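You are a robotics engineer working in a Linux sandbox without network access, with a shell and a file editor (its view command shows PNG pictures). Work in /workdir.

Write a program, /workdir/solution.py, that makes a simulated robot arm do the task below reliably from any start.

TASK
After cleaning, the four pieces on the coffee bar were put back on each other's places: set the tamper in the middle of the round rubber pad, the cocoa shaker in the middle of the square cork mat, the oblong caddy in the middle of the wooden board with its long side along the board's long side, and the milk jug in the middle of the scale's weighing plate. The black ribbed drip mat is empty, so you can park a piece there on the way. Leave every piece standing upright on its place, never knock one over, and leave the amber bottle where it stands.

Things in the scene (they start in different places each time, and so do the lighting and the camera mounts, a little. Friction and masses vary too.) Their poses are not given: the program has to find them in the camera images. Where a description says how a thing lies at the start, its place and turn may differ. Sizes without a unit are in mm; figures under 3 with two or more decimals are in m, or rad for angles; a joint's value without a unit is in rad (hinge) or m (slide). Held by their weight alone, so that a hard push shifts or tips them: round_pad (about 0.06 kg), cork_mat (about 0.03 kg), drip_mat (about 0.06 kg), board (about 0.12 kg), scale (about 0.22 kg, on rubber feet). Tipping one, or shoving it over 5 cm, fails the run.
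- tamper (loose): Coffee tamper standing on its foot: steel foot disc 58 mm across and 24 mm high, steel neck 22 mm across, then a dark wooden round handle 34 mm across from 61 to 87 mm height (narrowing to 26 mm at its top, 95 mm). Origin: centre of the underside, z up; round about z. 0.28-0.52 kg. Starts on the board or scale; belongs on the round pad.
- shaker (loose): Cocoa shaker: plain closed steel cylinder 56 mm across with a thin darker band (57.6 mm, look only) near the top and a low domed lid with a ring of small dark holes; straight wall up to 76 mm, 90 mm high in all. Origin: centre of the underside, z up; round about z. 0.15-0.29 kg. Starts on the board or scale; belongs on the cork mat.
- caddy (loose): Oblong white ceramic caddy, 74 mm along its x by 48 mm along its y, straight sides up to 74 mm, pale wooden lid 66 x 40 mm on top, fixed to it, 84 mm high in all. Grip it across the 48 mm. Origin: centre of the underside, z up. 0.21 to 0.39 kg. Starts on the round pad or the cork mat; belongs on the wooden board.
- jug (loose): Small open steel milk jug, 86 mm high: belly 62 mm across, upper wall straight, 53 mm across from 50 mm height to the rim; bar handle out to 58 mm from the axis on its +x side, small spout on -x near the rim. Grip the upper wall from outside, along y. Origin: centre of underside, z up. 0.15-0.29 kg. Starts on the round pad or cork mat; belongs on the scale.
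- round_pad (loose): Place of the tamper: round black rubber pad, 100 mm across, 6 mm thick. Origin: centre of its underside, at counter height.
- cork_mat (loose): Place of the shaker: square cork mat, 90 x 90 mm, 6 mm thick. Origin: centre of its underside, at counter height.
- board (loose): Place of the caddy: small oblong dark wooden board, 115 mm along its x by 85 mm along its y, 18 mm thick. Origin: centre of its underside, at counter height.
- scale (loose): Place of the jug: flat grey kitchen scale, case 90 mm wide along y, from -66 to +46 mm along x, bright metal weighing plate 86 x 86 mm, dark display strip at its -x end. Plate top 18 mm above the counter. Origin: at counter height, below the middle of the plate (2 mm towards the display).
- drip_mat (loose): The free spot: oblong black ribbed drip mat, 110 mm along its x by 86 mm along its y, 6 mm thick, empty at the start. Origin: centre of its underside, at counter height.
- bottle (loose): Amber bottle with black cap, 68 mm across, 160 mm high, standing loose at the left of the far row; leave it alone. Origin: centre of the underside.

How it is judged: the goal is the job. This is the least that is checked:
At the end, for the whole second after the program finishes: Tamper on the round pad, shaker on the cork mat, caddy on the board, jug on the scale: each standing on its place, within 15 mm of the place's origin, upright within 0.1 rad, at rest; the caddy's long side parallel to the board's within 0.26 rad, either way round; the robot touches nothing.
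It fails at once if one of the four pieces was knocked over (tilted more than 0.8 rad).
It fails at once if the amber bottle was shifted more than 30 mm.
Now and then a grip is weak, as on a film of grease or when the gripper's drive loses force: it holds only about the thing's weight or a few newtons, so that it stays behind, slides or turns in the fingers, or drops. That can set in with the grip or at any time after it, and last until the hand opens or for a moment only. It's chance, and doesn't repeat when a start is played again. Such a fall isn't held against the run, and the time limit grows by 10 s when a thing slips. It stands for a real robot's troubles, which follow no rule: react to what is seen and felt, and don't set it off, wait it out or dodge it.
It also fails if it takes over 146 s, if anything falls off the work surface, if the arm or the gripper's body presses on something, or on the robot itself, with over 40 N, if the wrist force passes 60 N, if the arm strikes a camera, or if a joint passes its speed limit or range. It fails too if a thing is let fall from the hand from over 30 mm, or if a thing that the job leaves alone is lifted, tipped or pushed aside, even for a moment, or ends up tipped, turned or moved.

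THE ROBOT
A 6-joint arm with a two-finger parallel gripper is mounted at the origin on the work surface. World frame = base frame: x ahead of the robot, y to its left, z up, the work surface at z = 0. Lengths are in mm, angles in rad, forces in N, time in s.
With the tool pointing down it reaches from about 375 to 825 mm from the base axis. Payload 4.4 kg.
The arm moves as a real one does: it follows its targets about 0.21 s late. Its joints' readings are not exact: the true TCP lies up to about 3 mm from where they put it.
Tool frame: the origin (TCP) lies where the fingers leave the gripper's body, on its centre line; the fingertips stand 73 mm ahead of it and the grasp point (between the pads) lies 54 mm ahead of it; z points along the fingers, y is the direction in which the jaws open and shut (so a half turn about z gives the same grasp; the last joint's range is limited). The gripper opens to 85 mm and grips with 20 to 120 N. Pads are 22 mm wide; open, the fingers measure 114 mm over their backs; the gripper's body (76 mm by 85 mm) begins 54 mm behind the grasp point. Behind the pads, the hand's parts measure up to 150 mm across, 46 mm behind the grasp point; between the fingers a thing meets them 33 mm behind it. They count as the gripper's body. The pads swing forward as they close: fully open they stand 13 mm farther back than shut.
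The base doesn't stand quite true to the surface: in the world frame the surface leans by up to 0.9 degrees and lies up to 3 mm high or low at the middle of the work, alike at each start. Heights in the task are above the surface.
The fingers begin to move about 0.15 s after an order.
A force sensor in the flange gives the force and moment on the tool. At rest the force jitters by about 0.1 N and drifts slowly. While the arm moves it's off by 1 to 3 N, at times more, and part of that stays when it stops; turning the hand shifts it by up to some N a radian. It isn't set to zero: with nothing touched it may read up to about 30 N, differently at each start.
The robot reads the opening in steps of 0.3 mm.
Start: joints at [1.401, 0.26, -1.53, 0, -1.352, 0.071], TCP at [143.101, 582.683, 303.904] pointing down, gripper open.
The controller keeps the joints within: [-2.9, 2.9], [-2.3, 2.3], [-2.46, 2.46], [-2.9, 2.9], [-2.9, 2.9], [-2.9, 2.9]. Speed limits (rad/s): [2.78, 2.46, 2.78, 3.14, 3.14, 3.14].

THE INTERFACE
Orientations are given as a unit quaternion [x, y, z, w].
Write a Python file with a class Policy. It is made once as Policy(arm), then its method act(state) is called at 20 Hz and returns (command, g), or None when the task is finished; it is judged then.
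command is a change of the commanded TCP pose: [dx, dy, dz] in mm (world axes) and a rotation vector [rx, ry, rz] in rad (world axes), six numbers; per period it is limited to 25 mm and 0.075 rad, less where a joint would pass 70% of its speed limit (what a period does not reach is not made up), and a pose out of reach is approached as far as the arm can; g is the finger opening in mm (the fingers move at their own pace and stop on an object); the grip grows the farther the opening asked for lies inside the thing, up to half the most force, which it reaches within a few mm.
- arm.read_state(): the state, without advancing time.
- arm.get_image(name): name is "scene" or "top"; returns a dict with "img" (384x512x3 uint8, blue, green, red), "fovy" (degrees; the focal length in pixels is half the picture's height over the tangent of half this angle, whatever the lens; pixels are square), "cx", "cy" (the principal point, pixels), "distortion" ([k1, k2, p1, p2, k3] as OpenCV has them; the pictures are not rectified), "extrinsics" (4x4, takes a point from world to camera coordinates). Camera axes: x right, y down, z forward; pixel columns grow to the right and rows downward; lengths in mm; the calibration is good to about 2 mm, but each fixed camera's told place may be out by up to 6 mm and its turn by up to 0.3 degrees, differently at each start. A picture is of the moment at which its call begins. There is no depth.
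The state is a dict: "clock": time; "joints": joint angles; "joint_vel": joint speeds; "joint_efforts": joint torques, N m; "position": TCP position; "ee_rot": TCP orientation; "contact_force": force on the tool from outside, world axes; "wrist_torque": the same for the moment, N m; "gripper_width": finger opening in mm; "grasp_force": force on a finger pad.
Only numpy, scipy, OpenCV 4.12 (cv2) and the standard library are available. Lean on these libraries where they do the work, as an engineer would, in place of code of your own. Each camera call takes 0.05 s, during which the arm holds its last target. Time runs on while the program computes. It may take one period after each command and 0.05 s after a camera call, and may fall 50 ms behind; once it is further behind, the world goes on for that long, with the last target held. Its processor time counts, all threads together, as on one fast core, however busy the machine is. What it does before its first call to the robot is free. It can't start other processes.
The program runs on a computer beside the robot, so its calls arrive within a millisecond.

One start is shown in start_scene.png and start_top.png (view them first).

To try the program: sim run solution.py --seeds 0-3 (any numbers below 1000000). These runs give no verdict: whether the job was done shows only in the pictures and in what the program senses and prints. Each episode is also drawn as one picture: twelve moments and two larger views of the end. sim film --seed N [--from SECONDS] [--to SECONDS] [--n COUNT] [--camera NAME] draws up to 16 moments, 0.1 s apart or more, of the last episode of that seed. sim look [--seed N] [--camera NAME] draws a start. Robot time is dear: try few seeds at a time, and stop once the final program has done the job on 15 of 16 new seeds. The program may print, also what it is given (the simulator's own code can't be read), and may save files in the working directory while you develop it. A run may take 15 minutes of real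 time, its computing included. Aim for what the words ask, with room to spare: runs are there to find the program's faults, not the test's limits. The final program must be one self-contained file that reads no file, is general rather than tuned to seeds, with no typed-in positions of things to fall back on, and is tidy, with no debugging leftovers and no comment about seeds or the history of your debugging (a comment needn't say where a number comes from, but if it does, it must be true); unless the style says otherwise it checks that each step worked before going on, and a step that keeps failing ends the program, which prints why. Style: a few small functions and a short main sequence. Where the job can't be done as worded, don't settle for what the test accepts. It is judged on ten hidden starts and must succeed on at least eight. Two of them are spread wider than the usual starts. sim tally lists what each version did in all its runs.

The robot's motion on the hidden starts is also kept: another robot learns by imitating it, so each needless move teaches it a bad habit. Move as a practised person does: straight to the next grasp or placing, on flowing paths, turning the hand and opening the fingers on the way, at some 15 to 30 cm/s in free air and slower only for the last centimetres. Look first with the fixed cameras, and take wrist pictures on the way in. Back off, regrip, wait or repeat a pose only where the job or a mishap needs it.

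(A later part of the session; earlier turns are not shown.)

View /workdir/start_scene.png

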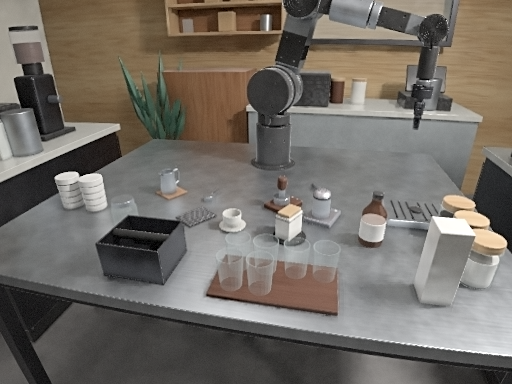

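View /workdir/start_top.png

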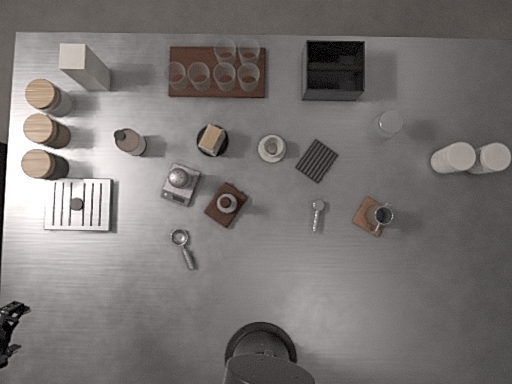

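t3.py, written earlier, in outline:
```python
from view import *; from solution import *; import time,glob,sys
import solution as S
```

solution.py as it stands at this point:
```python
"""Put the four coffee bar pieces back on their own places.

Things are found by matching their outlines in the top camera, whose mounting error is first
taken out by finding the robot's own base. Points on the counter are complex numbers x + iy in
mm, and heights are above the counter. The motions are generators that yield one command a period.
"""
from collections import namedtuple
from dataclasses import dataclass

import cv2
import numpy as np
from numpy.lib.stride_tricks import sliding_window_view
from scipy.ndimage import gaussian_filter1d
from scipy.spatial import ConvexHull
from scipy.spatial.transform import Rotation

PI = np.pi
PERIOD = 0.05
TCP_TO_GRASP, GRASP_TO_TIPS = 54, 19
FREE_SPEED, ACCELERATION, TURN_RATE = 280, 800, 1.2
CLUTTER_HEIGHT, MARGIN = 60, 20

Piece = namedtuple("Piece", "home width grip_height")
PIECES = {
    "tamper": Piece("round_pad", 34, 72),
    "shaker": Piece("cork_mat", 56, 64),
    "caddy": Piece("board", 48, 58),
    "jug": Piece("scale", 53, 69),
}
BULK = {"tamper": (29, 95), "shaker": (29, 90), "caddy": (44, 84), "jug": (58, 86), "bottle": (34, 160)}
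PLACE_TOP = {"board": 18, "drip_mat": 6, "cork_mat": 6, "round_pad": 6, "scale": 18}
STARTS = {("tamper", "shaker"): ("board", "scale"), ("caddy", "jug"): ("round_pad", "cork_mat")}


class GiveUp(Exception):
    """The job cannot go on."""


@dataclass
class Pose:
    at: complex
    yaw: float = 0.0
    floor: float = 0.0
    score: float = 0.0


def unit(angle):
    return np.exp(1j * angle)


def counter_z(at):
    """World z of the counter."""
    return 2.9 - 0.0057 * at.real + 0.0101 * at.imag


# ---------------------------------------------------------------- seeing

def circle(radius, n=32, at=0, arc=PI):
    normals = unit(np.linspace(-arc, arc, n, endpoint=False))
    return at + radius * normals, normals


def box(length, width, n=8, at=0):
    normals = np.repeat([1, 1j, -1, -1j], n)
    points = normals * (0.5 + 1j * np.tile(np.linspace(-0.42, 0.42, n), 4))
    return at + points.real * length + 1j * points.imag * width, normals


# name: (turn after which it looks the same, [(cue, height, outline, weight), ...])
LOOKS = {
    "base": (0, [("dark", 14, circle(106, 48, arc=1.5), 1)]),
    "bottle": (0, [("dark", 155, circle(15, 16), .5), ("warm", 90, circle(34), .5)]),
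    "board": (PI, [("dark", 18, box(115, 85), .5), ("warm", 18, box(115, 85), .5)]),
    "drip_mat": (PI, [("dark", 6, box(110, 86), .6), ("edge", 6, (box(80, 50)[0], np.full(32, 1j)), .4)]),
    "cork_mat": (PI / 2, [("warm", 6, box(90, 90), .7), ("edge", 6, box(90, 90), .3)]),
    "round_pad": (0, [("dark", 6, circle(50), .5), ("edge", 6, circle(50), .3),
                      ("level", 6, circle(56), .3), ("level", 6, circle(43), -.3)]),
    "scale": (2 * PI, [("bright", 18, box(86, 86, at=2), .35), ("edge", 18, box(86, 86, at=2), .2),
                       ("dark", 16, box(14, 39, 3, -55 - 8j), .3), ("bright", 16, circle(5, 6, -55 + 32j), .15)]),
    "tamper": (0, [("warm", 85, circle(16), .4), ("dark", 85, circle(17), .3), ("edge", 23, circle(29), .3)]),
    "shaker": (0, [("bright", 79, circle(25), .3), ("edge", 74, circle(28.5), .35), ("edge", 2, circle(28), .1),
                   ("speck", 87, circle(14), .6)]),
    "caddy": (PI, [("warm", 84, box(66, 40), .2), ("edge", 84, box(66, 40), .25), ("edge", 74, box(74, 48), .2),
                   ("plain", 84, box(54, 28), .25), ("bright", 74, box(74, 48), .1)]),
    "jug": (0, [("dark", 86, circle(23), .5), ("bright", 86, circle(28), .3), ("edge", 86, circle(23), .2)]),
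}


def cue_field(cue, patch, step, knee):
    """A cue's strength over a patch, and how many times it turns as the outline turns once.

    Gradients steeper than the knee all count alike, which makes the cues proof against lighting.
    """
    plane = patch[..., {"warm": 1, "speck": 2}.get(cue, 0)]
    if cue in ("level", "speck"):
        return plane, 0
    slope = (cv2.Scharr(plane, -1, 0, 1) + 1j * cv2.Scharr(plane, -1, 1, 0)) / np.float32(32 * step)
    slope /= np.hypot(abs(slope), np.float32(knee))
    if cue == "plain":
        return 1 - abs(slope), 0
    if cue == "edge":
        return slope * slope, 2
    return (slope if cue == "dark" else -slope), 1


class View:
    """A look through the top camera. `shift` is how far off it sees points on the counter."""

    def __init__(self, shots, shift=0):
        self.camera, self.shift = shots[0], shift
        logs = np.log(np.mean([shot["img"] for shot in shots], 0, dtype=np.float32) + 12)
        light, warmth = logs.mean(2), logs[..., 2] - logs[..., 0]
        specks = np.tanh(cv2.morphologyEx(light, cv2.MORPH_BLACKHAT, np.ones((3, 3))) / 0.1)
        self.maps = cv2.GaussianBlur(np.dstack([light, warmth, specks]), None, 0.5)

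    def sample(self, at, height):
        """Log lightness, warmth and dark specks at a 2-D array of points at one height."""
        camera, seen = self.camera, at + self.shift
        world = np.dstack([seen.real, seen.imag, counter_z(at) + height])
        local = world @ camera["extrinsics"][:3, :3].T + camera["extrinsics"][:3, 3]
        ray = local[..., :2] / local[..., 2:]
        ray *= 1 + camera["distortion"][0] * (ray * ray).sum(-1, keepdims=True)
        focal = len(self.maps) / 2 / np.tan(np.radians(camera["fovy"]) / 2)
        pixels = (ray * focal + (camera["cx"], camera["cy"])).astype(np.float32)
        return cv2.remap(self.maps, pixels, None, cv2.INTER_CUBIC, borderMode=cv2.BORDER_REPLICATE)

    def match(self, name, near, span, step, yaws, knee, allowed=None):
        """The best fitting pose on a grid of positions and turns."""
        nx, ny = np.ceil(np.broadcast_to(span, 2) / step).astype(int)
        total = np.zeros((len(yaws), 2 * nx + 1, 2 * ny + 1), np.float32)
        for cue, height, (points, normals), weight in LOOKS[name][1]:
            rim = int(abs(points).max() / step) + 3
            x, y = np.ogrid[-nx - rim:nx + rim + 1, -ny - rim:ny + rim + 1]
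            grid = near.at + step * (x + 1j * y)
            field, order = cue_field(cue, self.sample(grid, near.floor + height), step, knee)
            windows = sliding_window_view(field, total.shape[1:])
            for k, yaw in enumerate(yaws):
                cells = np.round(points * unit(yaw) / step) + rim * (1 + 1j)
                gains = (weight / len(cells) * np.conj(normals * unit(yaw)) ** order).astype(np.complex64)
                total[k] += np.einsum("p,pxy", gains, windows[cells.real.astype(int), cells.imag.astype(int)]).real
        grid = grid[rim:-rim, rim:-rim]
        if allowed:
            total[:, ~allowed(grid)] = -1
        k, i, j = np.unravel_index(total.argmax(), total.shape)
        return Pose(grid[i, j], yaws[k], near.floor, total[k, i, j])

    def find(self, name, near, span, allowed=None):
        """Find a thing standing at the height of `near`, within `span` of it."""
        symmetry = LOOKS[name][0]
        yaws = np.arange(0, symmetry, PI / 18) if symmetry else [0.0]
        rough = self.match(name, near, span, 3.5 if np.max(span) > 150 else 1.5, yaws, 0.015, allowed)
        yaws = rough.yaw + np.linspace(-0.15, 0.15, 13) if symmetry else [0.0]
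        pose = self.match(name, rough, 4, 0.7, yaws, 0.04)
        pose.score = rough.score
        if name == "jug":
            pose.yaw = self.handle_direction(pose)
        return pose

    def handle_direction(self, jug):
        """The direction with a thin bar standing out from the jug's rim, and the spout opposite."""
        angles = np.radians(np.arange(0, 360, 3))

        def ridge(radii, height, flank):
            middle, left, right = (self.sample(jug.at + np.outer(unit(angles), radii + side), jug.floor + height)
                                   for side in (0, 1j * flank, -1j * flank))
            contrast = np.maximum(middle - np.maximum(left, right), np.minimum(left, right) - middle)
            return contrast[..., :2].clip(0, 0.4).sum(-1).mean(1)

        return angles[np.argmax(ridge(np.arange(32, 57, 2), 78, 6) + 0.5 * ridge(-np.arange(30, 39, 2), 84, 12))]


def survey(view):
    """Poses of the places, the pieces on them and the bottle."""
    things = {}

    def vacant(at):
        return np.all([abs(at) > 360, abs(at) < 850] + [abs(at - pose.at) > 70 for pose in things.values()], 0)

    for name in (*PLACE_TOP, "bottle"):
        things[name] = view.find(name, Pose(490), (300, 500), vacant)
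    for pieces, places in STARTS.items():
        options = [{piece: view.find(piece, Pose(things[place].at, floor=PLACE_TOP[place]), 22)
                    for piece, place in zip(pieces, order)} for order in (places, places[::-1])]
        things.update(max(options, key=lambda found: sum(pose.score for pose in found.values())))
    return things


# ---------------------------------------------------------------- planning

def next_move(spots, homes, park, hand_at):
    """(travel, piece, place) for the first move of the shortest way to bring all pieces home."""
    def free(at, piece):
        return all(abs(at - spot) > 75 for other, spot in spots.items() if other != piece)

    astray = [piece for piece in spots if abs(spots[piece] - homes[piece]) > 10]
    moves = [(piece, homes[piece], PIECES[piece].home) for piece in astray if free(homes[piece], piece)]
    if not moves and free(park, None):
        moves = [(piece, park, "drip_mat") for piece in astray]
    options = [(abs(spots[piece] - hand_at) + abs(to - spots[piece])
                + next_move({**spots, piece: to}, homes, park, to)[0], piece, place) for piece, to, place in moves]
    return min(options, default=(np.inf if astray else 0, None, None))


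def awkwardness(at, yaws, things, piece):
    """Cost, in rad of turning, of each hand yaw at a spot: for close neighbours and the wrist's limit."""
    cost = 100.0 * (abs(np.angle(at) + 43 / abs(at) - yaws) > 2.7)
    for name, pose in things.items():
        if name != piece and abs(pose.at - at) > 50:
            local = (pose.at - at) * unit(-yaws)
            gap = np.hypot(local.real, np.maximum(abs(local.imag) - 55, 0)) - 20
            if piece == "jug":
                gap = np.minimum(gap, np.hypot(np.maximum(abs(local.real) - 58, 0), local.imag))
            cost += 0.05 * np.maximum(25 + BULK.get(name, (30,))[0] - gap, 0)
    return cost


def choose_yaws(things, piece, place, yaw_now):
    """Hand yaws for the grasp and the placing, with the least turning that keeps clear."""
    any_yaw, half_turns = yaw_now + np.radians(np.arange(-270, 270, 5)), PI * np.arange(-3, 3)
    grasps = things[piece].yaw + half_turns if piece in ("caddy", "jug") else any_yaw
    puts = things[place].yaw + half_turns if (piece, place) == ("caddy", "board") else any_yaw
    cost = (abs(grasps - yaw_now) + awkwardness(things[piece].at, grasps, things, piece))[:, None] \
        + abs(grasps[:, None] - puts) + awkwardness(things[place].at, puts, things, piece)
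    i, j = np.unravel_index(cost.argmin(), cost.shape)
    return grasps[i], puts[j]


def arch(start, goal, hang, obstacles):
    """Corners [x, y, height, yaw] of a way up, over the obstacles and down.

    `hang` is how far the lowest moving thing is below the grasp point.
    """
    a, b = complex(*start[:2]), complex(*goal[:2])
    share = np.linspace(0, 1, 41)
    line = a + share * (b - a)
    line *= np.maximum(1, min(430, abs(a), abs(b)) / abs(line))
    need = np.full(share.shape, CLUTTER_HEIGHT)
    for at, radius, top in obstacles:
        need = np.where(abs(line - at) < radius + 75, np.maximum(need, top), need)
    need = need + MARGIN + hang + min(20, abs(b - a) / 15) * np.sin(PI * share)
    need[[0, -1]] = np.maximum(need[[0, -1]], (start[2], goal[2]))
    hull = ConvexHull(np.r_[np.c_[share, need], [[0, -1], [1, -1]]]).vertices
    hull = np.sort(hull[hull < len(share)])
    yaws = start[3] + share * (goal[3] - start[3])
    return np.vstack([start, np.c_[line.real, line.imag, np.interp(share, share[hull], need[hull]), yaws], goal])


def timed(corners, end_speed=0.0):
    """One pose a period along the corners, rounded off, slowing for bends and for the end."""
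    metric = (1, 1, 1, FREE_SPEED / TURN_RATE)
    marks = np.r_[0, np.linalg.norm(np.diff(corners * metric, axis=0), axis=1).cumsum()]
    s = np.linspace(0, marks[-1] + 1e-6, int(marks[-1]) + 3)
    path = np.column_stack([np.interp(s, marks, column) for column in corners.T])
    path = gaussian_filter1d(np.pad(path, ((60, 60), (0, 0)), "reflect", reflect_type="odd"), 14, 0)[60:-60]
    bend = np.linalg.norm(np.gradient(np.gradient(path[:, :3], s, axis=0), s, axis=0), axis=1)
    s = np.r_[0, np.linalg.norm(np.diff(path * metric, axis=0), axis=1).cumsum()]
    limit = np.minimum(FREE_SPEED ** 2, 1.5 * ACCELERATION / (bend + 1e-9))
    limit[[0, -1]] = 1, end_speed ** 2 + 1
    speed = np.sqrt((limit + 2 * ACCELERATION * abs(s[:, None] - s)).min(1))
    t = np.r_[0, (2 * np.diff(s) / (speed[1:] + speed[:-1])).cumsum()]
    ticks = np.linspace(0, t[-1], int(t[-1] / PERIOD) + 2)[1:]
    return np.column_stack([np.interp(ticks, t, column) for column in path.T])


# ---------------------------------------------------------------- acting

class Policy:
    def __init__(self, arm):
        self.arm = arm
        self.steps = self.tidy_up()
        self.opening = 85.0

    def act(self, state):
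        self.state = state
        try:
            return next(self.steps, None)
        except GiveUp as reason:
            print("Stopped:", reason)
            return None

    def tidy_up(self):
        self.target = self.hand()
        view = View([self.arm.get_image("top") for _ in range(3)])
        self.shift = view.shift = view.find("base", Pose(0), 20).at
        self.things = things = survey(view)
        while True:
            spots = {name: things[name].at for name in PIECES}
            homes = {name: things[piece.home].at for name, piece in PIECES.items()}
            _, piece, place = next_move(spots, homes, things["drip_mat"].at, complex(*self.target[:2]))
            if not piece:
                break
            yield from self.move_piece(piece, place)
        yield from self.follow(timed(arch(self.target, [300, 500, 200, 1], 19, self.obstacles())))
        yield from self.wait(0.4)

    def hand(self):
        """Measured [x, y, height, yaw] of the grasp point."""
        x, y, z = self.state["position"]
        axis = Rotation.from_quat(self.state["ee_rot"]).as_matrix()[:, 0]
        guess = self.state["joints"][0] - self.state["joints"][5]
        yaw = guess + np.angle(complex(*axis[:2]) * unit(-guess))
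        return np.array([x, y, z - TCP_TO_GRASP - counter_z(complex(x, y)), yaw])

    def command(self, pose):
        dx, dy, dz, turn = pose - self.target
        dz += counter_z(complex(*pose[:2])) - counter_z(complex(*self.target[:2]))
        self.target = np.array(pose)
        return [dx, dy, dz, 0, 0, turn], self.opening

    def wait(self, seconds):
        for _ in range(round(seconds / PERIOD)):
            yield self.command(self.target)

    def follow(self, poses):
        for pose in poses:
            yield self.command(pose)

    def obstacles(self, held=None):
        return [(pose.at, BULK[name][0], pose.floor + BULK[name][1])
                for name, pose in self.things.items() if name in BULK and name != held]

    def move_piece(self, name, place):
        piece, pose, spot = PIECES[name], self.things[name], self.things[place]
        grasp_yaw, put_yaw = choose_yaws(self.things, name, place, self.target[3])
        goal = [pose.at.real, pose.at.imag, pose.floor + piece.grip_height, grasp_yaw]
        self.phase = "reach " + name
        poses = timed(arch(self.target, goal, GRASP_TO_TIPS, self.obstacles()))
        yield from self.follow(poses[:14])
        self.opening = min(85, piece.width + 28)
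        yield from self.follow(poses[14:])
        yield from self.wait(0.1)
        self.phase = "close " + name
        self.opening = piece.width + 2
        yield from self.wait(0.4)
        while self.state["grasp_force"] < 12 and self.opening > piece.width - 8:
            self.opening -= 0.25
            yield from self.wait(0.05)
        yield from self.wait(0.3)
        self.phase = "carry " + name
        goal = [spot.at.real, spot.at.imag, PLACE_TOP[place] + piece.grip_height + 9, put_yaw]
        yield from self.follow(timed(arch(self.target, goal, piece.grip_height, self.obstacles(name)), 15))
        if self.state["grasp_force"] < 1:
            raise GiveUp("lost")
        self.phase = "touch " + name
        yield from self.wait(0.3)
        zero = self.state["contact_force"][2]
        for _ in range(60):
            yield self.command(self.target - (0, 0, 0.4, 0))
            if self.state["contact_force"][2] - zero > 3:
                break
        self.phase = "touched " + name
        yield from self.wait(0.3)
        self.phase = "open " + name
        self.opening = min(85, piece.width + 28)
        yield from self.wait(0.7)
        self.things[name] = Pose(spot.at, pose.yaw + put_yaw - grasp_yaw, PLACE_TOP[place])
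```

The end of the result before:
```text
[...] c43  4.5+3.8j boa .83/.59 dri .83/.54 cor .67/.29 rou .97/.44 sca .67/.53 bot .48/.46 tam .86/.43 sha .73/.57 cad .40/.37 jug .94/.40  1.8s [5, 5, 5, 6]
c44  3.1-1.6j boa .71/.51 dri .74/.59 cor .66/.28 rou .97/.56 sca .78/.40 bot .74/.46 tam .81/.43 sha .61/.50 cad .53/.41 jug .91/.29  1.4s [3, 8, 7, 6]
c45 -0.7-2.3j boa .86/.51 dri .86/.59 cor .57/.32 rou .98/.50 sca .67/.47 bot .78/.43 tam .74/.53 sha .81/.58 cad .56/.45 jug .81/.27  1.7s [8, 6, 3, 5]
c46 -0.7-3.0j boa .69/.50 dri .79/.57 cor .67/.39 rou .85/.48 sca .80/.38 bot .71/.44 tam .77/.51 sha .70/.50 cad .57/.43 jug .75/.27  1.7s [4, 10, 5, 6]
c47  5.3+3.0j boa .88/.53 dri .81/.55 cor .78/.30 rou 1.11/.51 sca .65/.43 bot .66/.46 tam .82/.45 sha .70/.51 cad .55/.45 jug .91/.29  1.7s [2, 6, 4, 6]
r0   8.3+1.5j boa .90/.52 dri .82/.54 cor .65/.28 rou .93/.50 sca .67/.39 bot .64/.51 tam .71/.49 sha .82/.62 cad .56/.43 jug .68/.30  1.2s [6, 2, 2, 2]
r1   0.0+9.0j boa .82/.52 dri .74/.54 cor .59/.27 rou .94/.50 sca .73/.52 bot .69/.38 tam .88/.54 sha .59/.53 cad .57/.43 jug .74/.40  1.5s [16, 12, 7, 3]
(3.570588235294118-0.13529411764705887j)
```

```bash
cd /workdir; cat > t4.py <<'E'
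from t3 import *
import os
def getall():
    out=[]
    for key,shots in starts():
        if key[0]=='r' and int(key[1:])<2: continue
        v=View(shots);v.shift=v.find('base',Pose(0),20).at;out.append((key,shots,v.shift,survey(v)))
    return out
def tile(shots,sh,n,p,size=176,half=48):
    c=dict(shots[0]);c['img']=np.mean([s['img'] for s in shots],0).astype(np.uint8)
    cu=LOOKS[n][1][0];w=p.at+sh;s=2*half/size
    im=rect(c,p.floor+cu[1]+counter_z(p.at),(w.real+half,w.real-half+s/2),(w.imag+half,w.imag-half+s/2),s)
    im=cv2.convertScaleAbs(im,alpha=150/np.percentile(im,70))
    pts=np.r_[cu[2][0],[0],[36,42,47] if n=='jug' else []]*unit(p.yaw)
    for q in pts: cv2.circle(im,(int(round((half-q.imag)/s)),int(round((half-q.real)/s))),1,(0,255,0),-1)
    return im
def sheet(A,n,f,**k):
    t=[tile(s,sh,n,T[n],**k) for _,s,sh,T in A];t+=[t[0]*0]*(-len(t)%10)
    cv2.imwrite(f,np.vstack([np.hstack(t[i:i+10]) for i in range(0,len(t),10)]))
if __name__=='__main__':
    A=getall();pickle.dump(A,open('A.pkl','wb'))
    for n in PIECES: sheet(A,n,f'pics/{n}.png')
    cv2.imwrite('pics/a.png',np.vstack([cv2.imread(f'pics/{n}.png') for n in ('shaker','caddy')]))
    cv2.imwrite('pics/b.png',np.vstack([cv2.imread(f'pics/{n}.png') for n in ('tamper','jug')]))
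    for R in (102,104,105,106,107,108):
        LOOKS['base']=(0,[("dark", 14, circle(R, 48, arc=1.5), 1)]);o=[View(s).find('base',Pose(0),22) for _,s,_,_ in A]
        print(R,np.mean([p.at for p in o]),np.mean([p.score for p in o]))
E
OMP_NUM_THREADS=1 python3 t4.py
```

View /workdir/pics/a.png

View /workdir/pics/b.png

```text
102 (9.612499999999999-0.26666666666666666j) 0.96420604
104 (6.2875+0.0708333333333333j) 0.9839053
105 (4.8687499999999995+0.06875j) 0.98515147
106 (3.758333333333333+0.006249999999999978j) 0.98489666
107 (2.55+0.19375j) 0.98435324
108 (1.3729166666666668+0.02291666666666677j) 0.9815641
```

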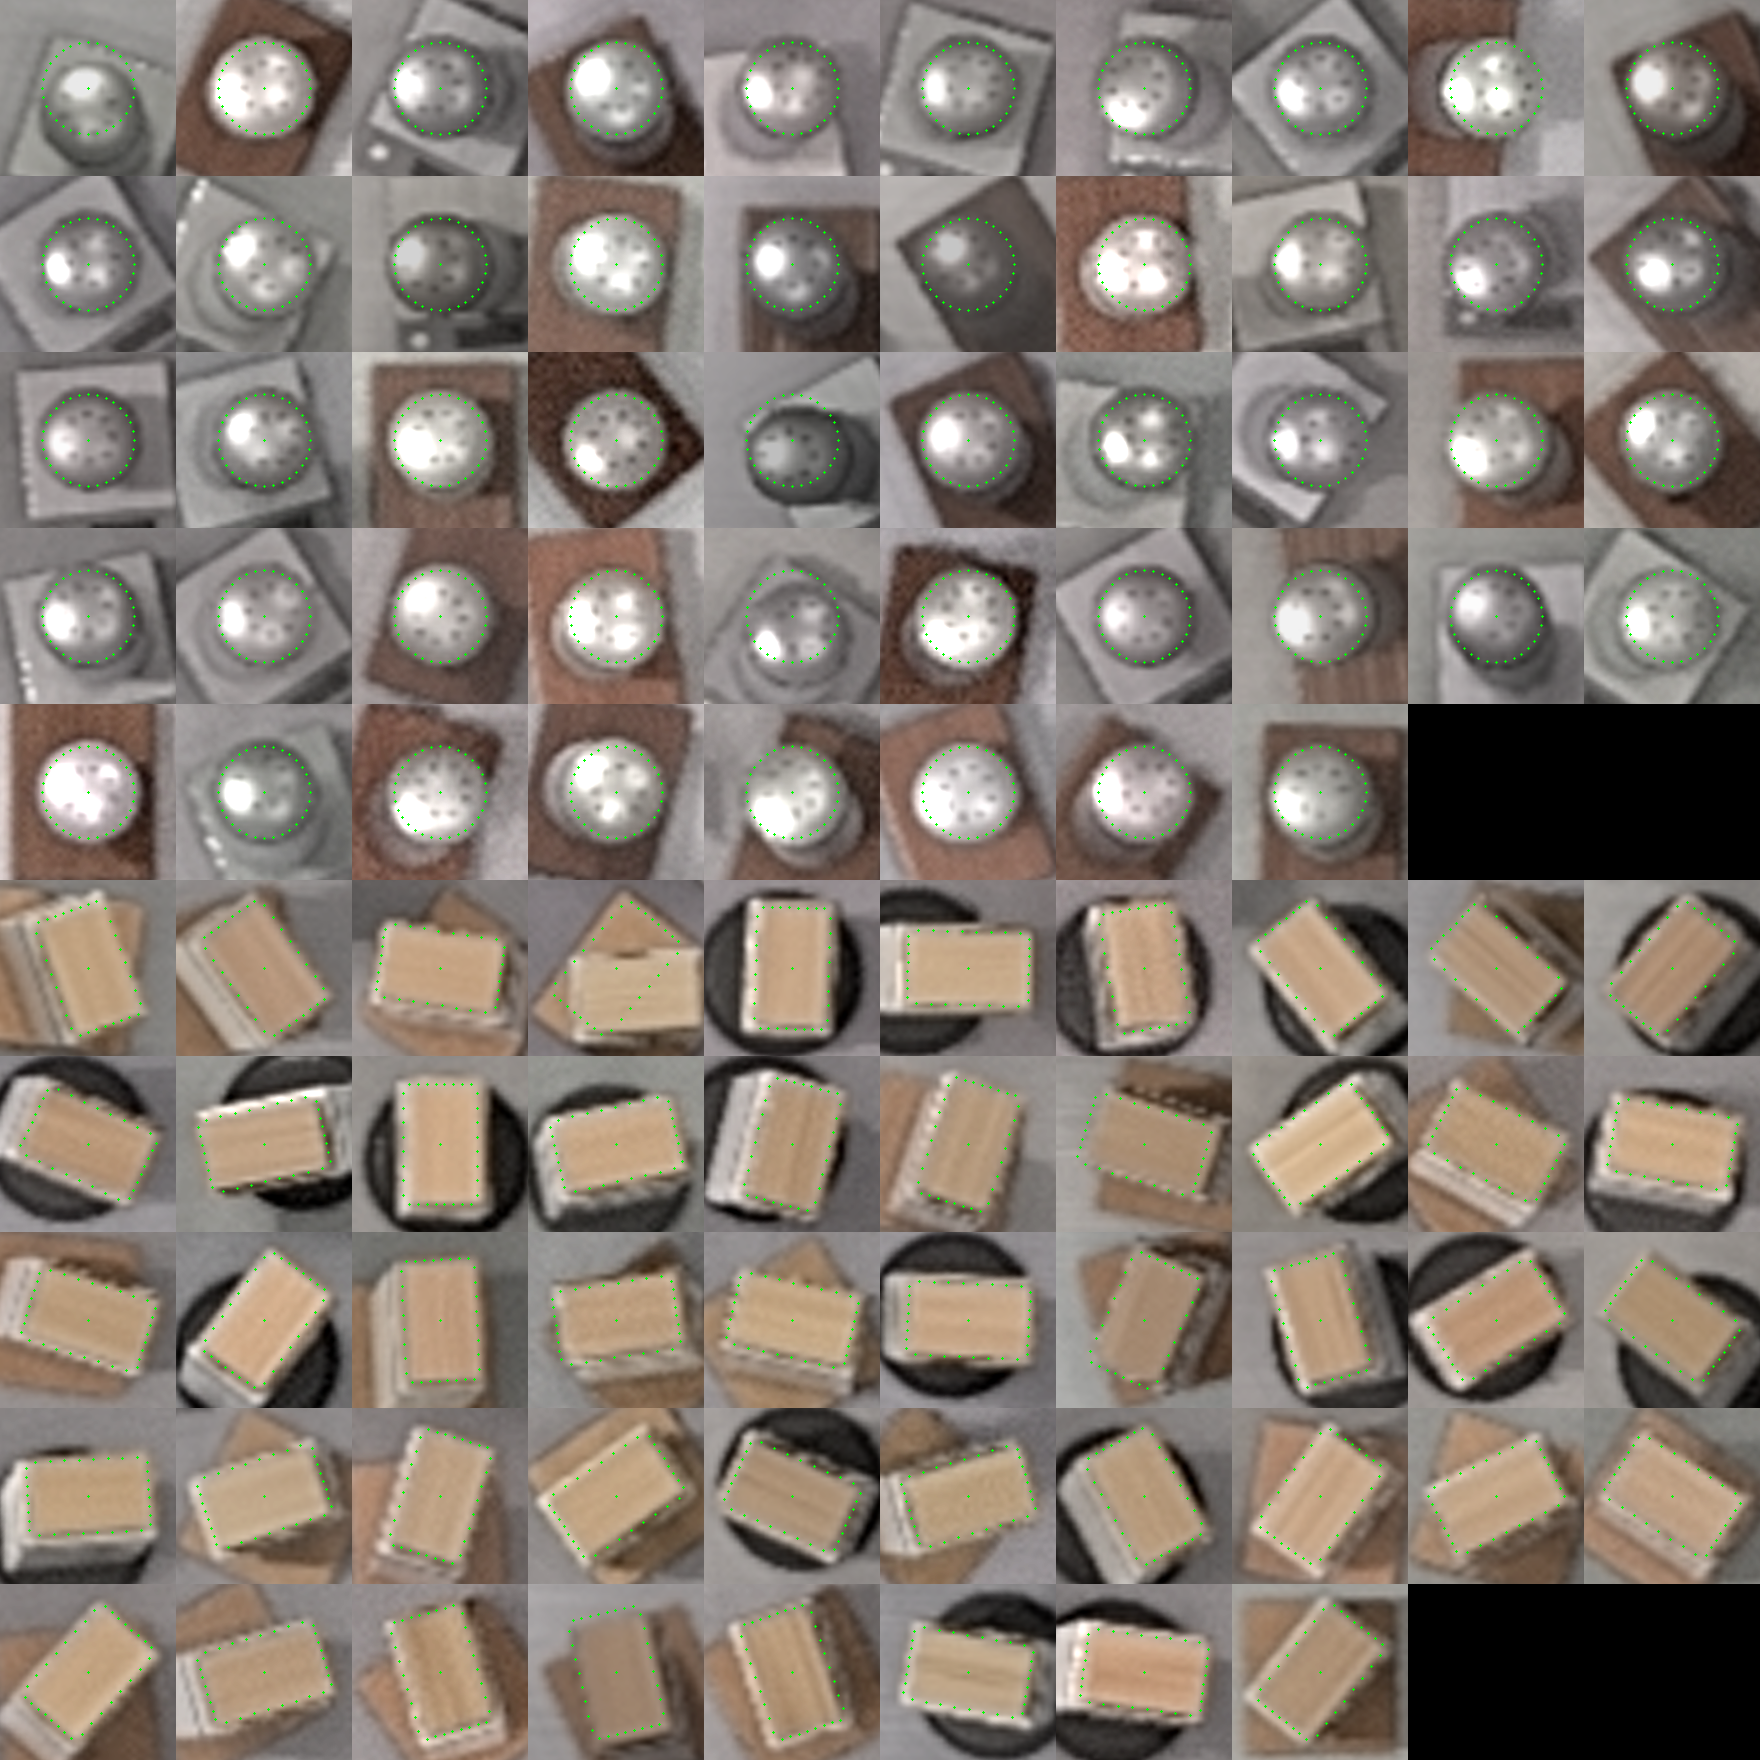

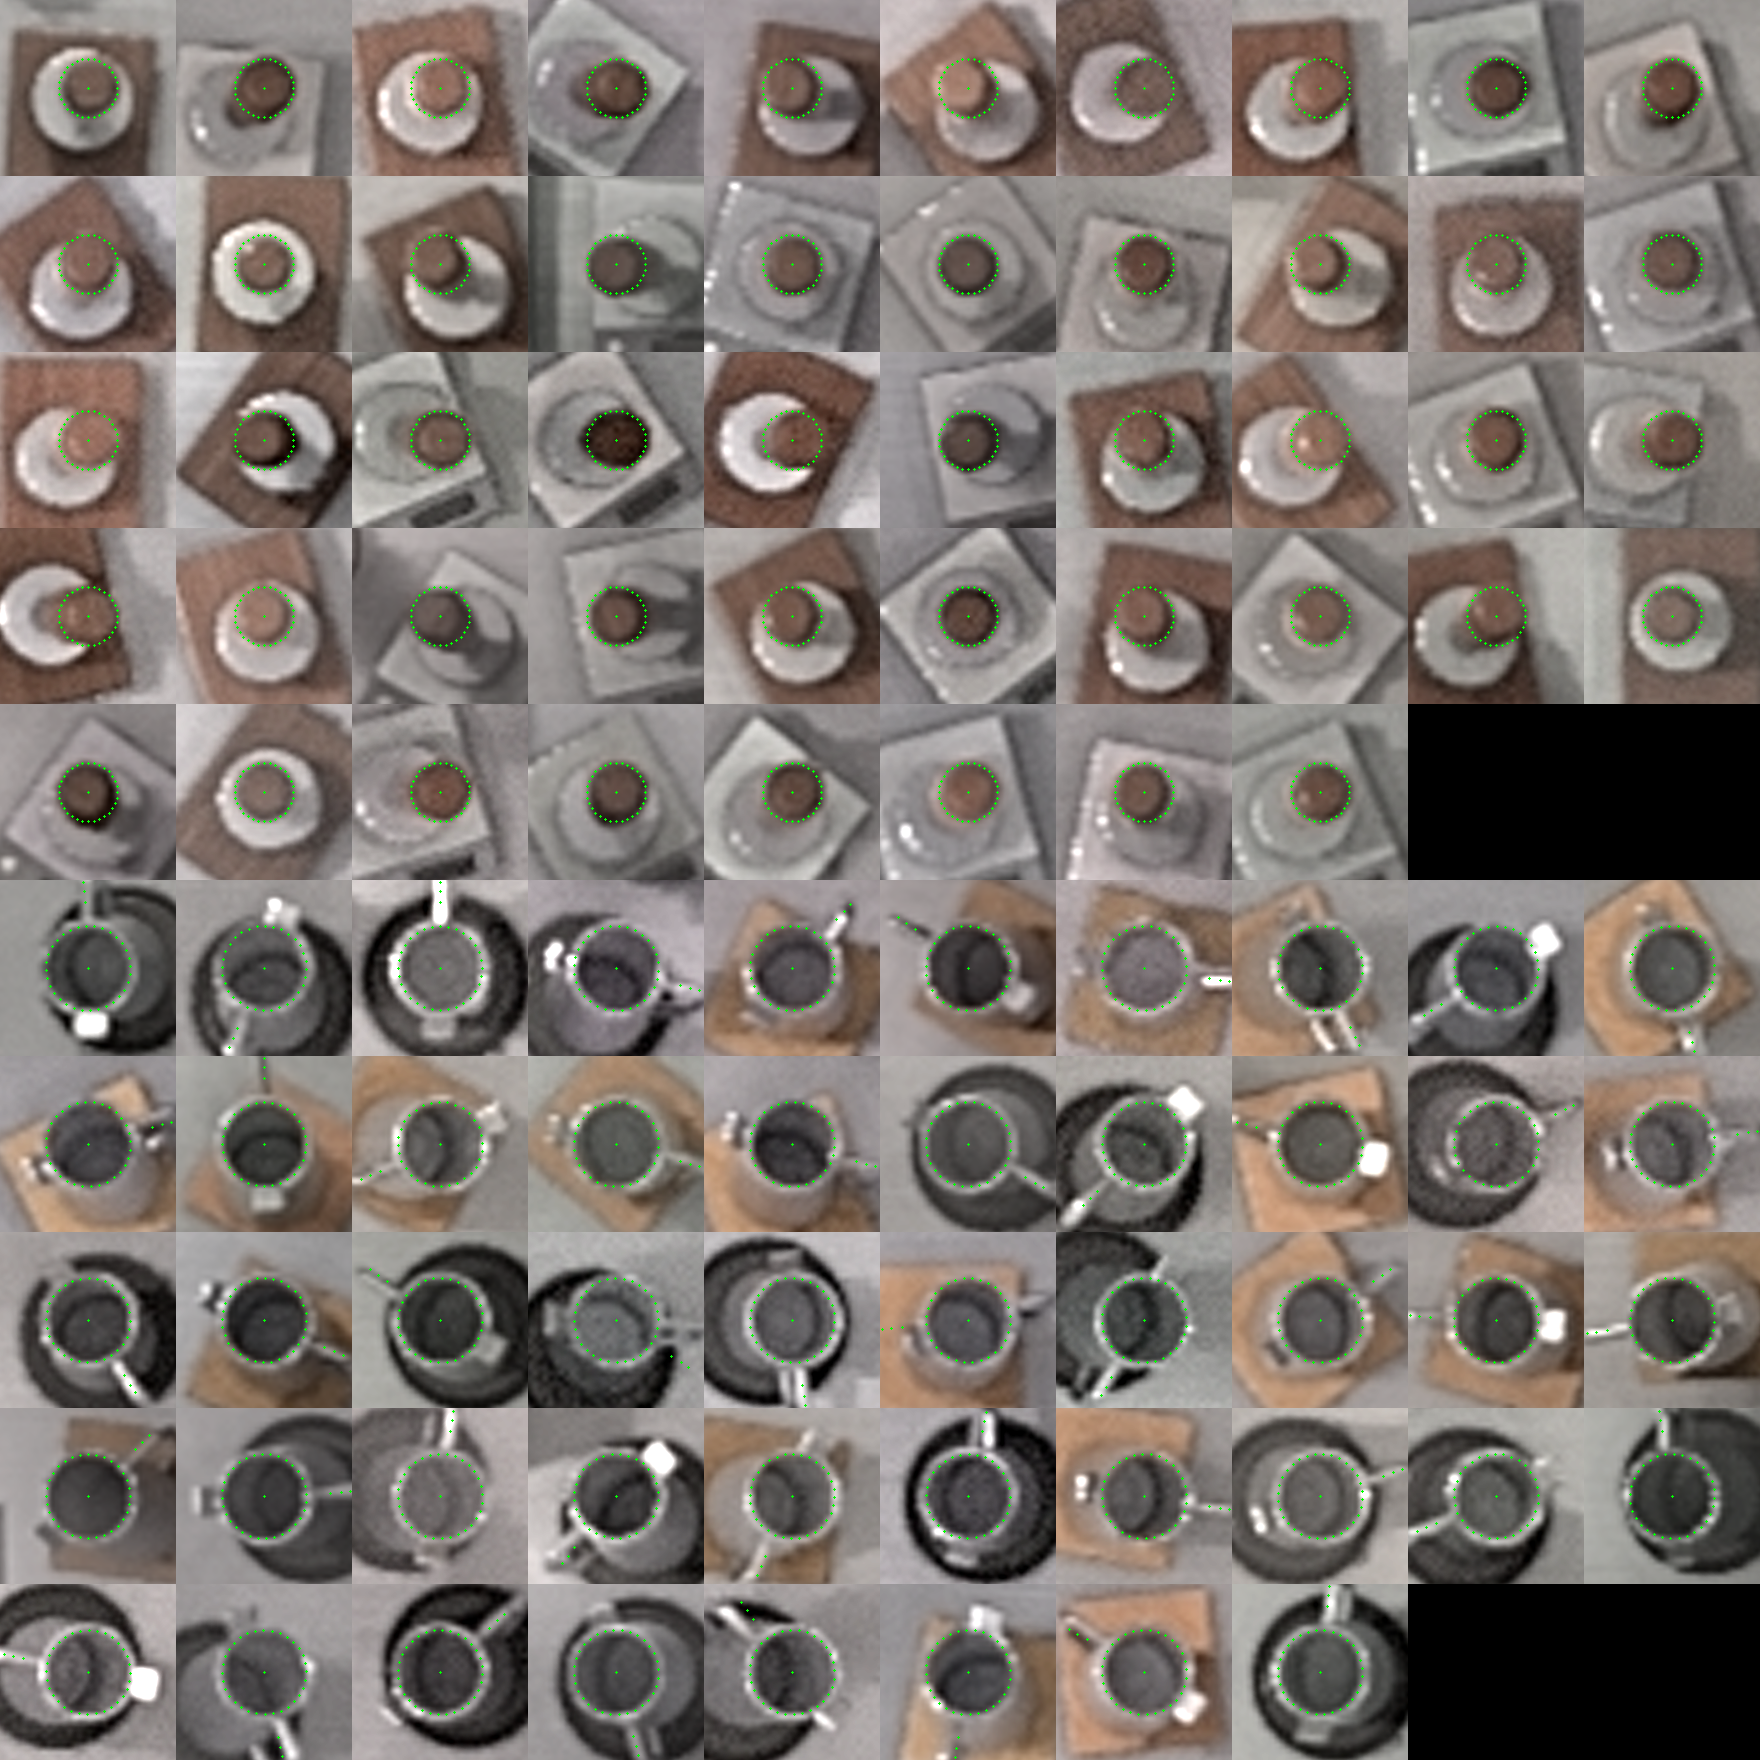

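```bash
cd /workdir; cat > t5.py <<'E'
from t4 import *
A=pickle.load(open('A.pkl','rb'))
T=lambda i:A[i][3]
T(0)['shaker'].at+=-8-0j;T(24)['shaker'].at+=-8-2j;T(34)['shaker'].at+=-7-1j
T(3)['caddy'].at+=-12-12j;T(3)['caddy'].yaw=PI/2+.05
T(23)['jug'].yaw=-PI/2-.05;T(25)['jug'].yaw=-1.3
pickle.dump(A,open('B.pkl','wb'))
t=[tile(A[i][1],A[i][2],n,T(i)[n],350,65) for i,n in ((0,'shaker'),(24,'shaker'),(34,'shaker'),(3,'caddy'),(23,'jug'),(25,'jug'),(39,'jug'),(41,'jug'),(43,'jug'),(34,'jug'))]
cv2.imwrite('pics/a.png',np.vstack([np.hstack(t[:5]),np.hstack(t[5:])]))
# mean appearance
o=[]
for n,z in (('shaker',80),('caddy',84),('jug',80)):
    g=np.add.outer(np.arange(-65,65,.3),1j*np.arange(-65,65,.3));S=[]
    for k,s,sh,t in A:
        p=t[n];m=View(s,sh).sample(p.at+g*unit(p.yaw),p.floor+z)[...,0];S.append(m-np.median(m))
    o.append(np.vstack([np.clip(np.mean(S,0)*200+128,0,255),np.clip(np.mean([np.hypot(*np.gradient(s)) for s in S],0)*6000,0,255)]))
cv2.imwrite('pics/b.png',np.hstack(o))
E
python3 t5.py
```

View /workdir/pics/a.png

View /workdir/pics/b.png

```text
[ WARN:0@6.402] global loadsave.cpp:1063 imwrite_ Unsupported depth image for selected encoder is fallbacked to CV_8U.
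```

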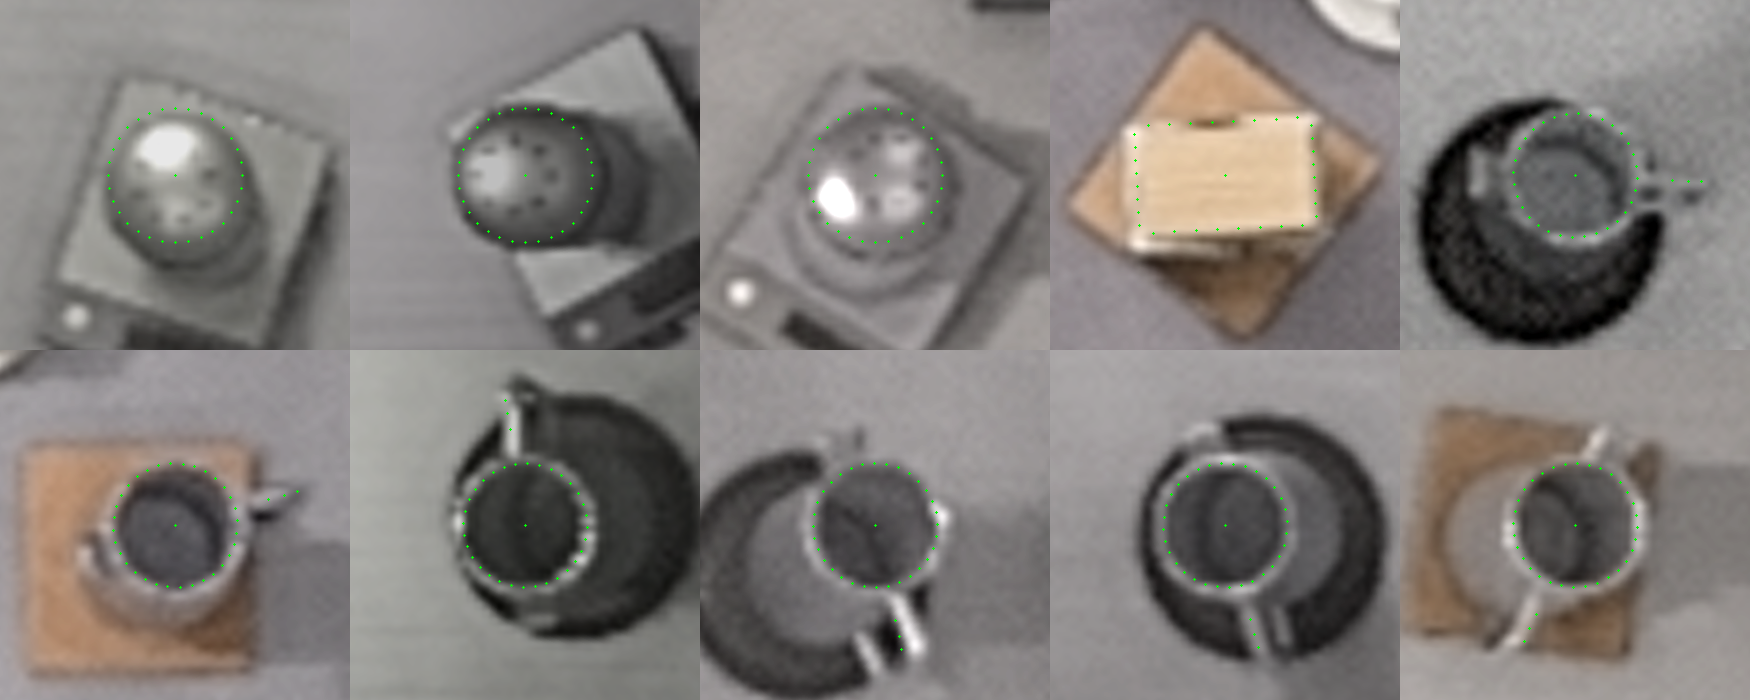

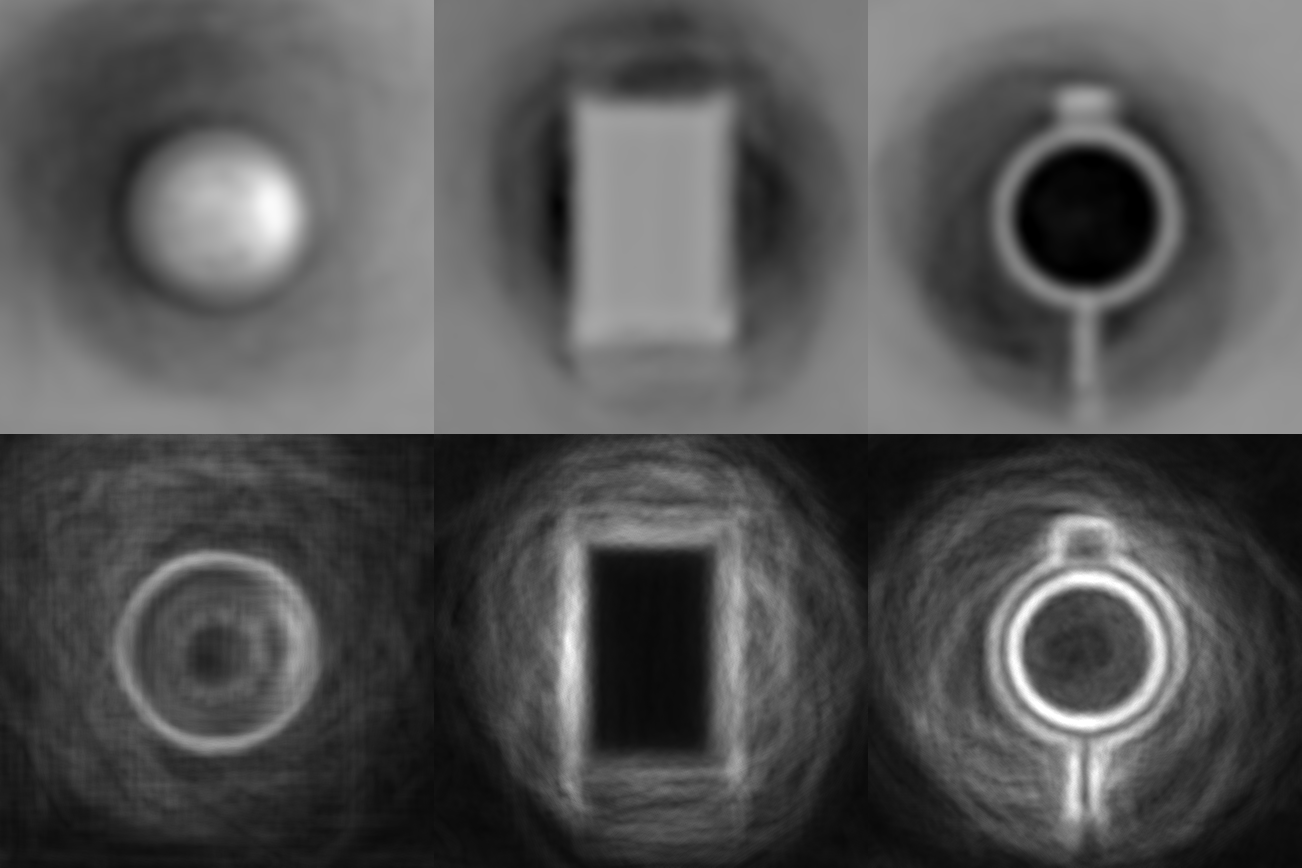

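```bash
cd /workdir; python3 - <<'E'
s=open('solution.py').read()
s=s.replace('''        specks = np.tanh(cv2.morphologyEx(light, cv2.MORPH_BLACKHAT, np.ones((3, 3))) / 0.1)
        self.maps = cv2.GaussianBlur(np.dstack([light, warmth, specks]), None, 0.5)
''','''        dips = [np.minimum(np.roll(light, way, (0, 1)), np.roll(light, -way, (0, 1))) - light
                for way in np.array([(2, 0), (0, 2), (1, 1), (1, -1)])]
        specks, grooves = (np.tanh(dip.clip(0) / 0.06) for dip in (np.min(dips, 0), np.max(dips, 0)))
        self.maps = cv2.GaussianBlur(np.dstack([light, warmth, specks, grooves]), None, 0.5)
''')
s=s.replace('''{"warm": 1, "speck": 2}''','''{"warm": 1, "speck": 2, "groove": 3}''').replace('''("level", "speck")''','''("level", "speck", "groove")''')
s=s.replace('''        grid = grid[rim:-rim, rim:-rim]
''','''        grid = grid[rim:-rim, rim:-rim]
        self.total, self.grid = total, grid
''')
s=s.replace('''# name: (turn''','''def sides(length, width, at=0):
    """The two long sides of a box."""
    points, normals = box(length, width, at=at)
    return points[normals.real == 0], normals[normals.real == 0]


# name: (turn''')
open('solution.py','w').write(s)
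E
cat > learn.py <<'E'
from t4 import *
from scipy.optimize import minimize
from scipy.special import logsumexp
A=pickle.load(open('B.pkl','rb'));A[34][3]['shaker'].at-=3;A[24][3]['shaker'].at+=3j
n=sys.argv[1];knee=float(sys.argv[2])
C={'shaker':[f'("{c}", {h}, circle({r}))' for c,h,rs in (('bright',79,(20,23,26,28)),('edge',74,(26,28.5,31)),('edge',2,(28,)),('speck',87,(12,14,16)),('groove',87,(14,)),('groove',74,(28,30)),('warm',74,(28,)),('groove',2,(29,))) for r in rs],
'caddy':[f'("{c}", {h}, box{b})' for c,h,bs in (('warm',84,((66,40),(60,34))),('edge',84,((66,40),)),('edge',74,((74,48),)),('edge',2,((74,48),)),('plain',84,((56,30),(40,16),(66,40))),('plain',74,((74,48),)),('bright',74,((74,48),)),('bright',84,((66,40),)),('warm',74,((74,48),)),('warm',2,((74,48),)),('groove',84,((56,30),(68,42)))) for b in bs]+['("edge", 84, sides(56, 20))'],
'handle':[f'("{c}", {h}, {o})' for c in ('edge','bright','plain','groove','warm') for h,o in ((80,'sides(28, 7, 44)'),(80,'sides(28, 3, 44)'),(80,'sides(28, 12, 44)'),(80,'sides(12, 7, 36)'),(84,'box(10, 17, 4, -34)'),(84,'sides(10, 17, -34)'),(35,'sides(20, 7, 44)'),(55,'box(7, 7, 2, 54)'))]}[n]
X=[];D=[]
for k,s,sh,T in A:
    v=View(s,sh);p=T['jug' if n=='handle' else n];F=[]
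    yaws={'shaker':[0.],'caddy':p.yaw+np.arange(18)*PI/18,'handle':p.yaw+np.arange(90)*PI/45}[n]
    for c in C:
        LOOKS['x']=(0,[eval(c)+(1,)]);v.match('x',p,0 if n=='handle' else 24,{'caddy':2,'shaker':1.5,'handle':.7}[n],yaws,knee);F.append(v.total.ravel())
    dy=np.array(yaws)-p.yaw
    d=abs(v.grid-p.at)[None]+{'caddy':40*abs(np.sin(dy)),'shaker':0*dy,'handle':30*abs(np.sin(dy))+3*(np.cos(dy)<0)}[n][:,None,None]
    F=np.array(F).T;d=d.ravel()
    keep=(d<3)|(np.random.rand(len(d))<(0.25 if n=='caddy' else 1))
    X.append(F[keep]);D.append(d[keep])
def fit(cols,idx):
    def f(w):
        L=.004*(w@w)*len(idx)/4;g=.002*w*len(idx)
        for i in idx:
            x=X[i][:,cols];s=x@w;a=s+np.minimum(D[i],10)*.4;pos=D[i]<2.1
            la,lp=logsumexp(a),logsumexp(s[pos]);L+=la-lp;g=g+np.exp(a-la)@x-np.exp(s[pos]-lp)@x[pos]
        return L,g
    r=minimize(f,np.ones(len(cols)),jac=True,method='L-BFGS-B',options=dict(maxiter=25));return r.fun,r.x
def ev(cols,w,idx):
    o=[]
    for i in idx:
        s=X[i][:,cols]@w/abs(w).sum();o.append((D[i][s.argmax()],s[D[i]<3].max()-s[D[i]>7].max(),s.max()))
    return o
cols=[];I=range(len(A))
for it in range(6):
    b=min((fit(cols+[c],I)[0],c) for c in range(len(C)) if c not in cols);cols.append(b[1]);w=fit(cols,I)[1]
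    o=np.array(sum([ev(cols,fit(cols,[i for i in I if i%4!=k])[1],[i for i in I if i%4==k]) for k in range(4)],[]))
    print(n,knee,C[b[1]],round(b[0],1),(w/abs(w).sum()).round(2),'err',np.sort(o[:,0])[-3:].round(1),'margin',np.sort(o[:,1])[[0,1,2,24]].round(2),'score',np.sort(o[:,2])[[0,24]].round(2),flush=True)
E
export OMP_NUM_THREADS=1; for k in 0.012 0.03; do for n in shaker caddy handle; do python3 learn.py $n $k > o_$n$k.txt & done; done; wait; cat o_*.txt; rm o_*.txt
```

```text
caddy 0.012 ("edge", 84, box(66, 40)) 131.8 [1.] err [4.  4.5 5.7] margin [0.04 0.05 0.07 0.18] score [0.56 0.72]
caddy 0.012 ("bright", 74, box(74, 48)) 90.1 [0.57 0.43] err [4.5 4.5 5.7] margin [0.05 0.07 0.08 0.2 ] score [0.44 0.73]
caddy 0.012 ("edge", 74, box(74, 48)) 80.8 [0.45 0.27 0.29] err [4.5 4.5 5.7] margin [0.06 0.06 0.07 0.19] score [0.41 0.68]
caddy 0.012 ("edge", 2, box(74, 48)) 71.9 [0.3  0.23 0.25 0.21] err [4.  4.5 5.7] margin [0.08 0.08 0.08 0.19] score [0.38 0.63]
caddy 0.012 ("warm", 2, box(74, 48)) 68.9 [ 0.27  0.23  0.22  0.17 -0.11] err [4.  4.5 5.7] margin [0.07 0.08 0.09 0.18] score [0.33 0.6 ]
caddy 0.012 ("plain", 84, box(56, 30)) 67.1 [ 0.24  0.2   0.2   0.15 -0.09  0.12] err [2.8 2.8 4.5] margin [0.07 0.07 0.08 0.16] score [0.35 0.57]
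caddy 0.03 ("edge", 84, box(66, 40)) 166.6 [1.] err [ 4.5  6.  56.5] margin [-0.06 -0.01 -0.    0.13] score [0.41 0.55]
caddy 0.03 ("bright", 74, box(74, 48)) 100.3 [0.59 0.41] err [ 4.5 14.6 20.4] margin [-0.02 -0.01  0.02  0.17] score [0.38 0.58]
caddy 0.03 ("edge", 2, box(74, 48)) 88.2 [0.4  0.34 0.26] err [ 2.8  4.5 14.6] margin [-0.03  0.06  0.07  0.17] score [0.32 0.53]
caddy 0.03 ("edge", 74, box(74, 48)) 77.7 [0.31 0.21 0.23 0.25] err [2.8 2.8 4.5] margin [0.02 0.05 0.06 0.17] score [0.29 0.51]
caddy 0.03 ("plain", 84, box(56, 30)) 74.2 [0.26 0.18 0.2  0.21 0.14] err [2.8 4.5 4.5] margin [0.03 0.05 0.05 0.15] score [0.36 0.54]
caddy 0.03 ("warm", 2, box(74, 48)) 72.0 [ 0.23  0.18  0.16  0.19  0.13 -0.1 ] err [2.8 4.5 4.5] margin [0.03 0.04 0.05 0.14] score [0.33 0.5 ]
handle 0.012 ("edge", 80, sides(12, 7, 36)) 89.9 [1.] err [6.2 6.2 7.2] margin [-0.11 -0.09 -0.08  0.42] score [0.26 0.88]
handle 0.012 ("edge", 80, sides(28, 7, 44)) 77.7 [0.55 0.45] err [ 6.2  6.2 13.3] margin [-0.18 -0.14 -0.08  0.43] score [0.26 0.74]
handle 0.012 ("warm", 84, box(10, 17, 4, -34)) 70.1 [ 0.4   0.36 -0.24] err [4.2 6.2 6.2] margin [-0.12 -0.05  0.01  0.37] score [0.16 0.57]
handle 0.012 ("edge", 80, sides(28, 12, 44)) 63.4 [ 0.31  0.27 -0.22  0.21] err [4.2 4.2 6.2] margin [-0.15 -0.02  0.05  0.34] score [0.16 0.48]
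handle 0.012 ("plain", 80, sides(28, 3, 44)) 60.3 [ 0.24  0.2  -0.19  0.16 -0.22] err [4.2 4.2 6.2] margin [-0.12  0.02  0.05  0.28] score [0.13 0.35]
handle 0.012 ("plain", 80, sides(12, 7, 36)) 58.4 [ 0.18  0.18 -0.17  0.14 -0.17 -0.17] err [4.2 4.2 6.2] margin [-0.09  0.02  0.03  0.26] score [0.11 0.29]
handle 0.03 ("edge", 80, sides(12, 7, 36)) 92.8 [1.] err [5.1 6.2 7.2] margin [-0.16 -0.08 -0.08  0.44] score [0.23 0.78]
handle 0.03 ("edge", 80, sides(28, 7, 44)) 78.1 [0.46 0.54] err [6.2 6.2 7.2] margin [-0.2  -0.03 -0.03  0.41] score [0.16 0.64]
handle 0.03 ("bright", 84, box(10, 17, 4, -34)) 70.4 [0.39 0.42 0.19] err [6.2 6.2 7.2] margin [-0.13 -0.04 -0.02  0.39] score [0.1  0.56]
handle 0.03 ("plain", 80, sides(28, 7, 44)) 63.2 [ 0.23  0.32  0.16 -0.3 ] err [6.2 6.2 6.2] margin [-0.08 -0.    0.01  0.33] score [0.03 0.33]
handle 0.03 ("plain", 80, sides(12, 7, 36)) 60.3 [ 0.15  0.29  0.15 -0.22 -0.2 ] err [6.2 6.2 6.2] margin [-0.03 -0.02  0.    0.3 ] score [-0.01  0.24]
handle 0.03 ("edge", 80, sides(28, 12, 44)) 57.6 [ 0.12  0.25  0.12 -0.19 -0.19  0.12] err [6.2 6.2 6.2] margin [-0.06 -0.01  0.01  0.28] score [-0.01  0.23]
shaker 0.012 ("bright", 79, circle(23)) 191.1 [1.] err [5.4 6.4 9.1] margin [-0.28 -0.17 -0.1   0.17] score [0.78 0.93]
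shaker 0.012 ("edge", 74, circle(28.5)) 153.7 [0.46 0.54] err [ 6.2  6.4 16.8] margin [-0.12 -0.05 -0.05  0.18] score [0.63 0.81]
shaker 0.012 ("groove", 74, circle(30)) 125.7 [0.29 0.33 0.39] err [4.7 6.2 6.2] margin [-0.09 -0.02  0.01  0.18] score [0.51 0.65]
shaker 0.012 ("groove", 87, circle(14)) 116.8 [0.25 0.26 0.28 0.22] err [4.7 4.7 6.2] margin [-0.07  0.01  0.04  0.16] score [0.46 0.57]
shaker 0.012 ("edge", 2, circle(28)) 109.6 [0.21 0.23 0.23 0.19 0.13] err [4.2 4.2 6.2] margin [-0.08  0.01  0.05  0.14] score [0.45 0.56]
shaker 0.012 ("bright", 79, circle(26)) 105.0 [0.19 0.22 0.2  0.17 0.12 0.09] err [4.5 6.2 6.2] margin [-0.12 -0.01  0.    0.15] score [0.44 0.57]
shaker 0.03 ("edge", 74, circle(28.5)) 196.7 [1.] err [10.9 13.8 14.2] margin [-0.18 -0.07 -0.07  0.13] score [0.43 0.61]
shaker 0.03 ("bright", 79, circle(23)) 145.4 [0.62 0.38] err [5.4 6.2 6.4] margin [-0.13 -0.03 -0.01  0.17] score [0.48 0.64]
shaker 0.03 ("groove", 74, circle(30)) 122.5 [0.4  0.26 0.34] err [4.7 4.7 7.6] margin [-0.1  -0.01  0.02  0.16] score [0.44 0.57]
shaker 0.03 ("edge", 2, circle(28)) 113.7 [0.34 0.21 0.28 0.17] err [4.7 4.7 7.6] margin [-0.1  -0.    0.05  0.16] score [0.38 0.52]
shaker 0.03 ("bright", 79, circle(26)) 105.8 [0.3  0.18 0.22 0.17 0.13] err [4.5 6.2 7.6] margin [-0.13 -0.04  0.04  0.17] score [0.35 0.52]
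shaker 0.03 ("bright", 79, circle(20)) 101.2 [0.27 0.11 0.19 0.16 0.17 0.1 ] err [5.4 6.2 6.7] margin [-0.1  -0.01  0.04  0.17] score [0.36 0.51]
```

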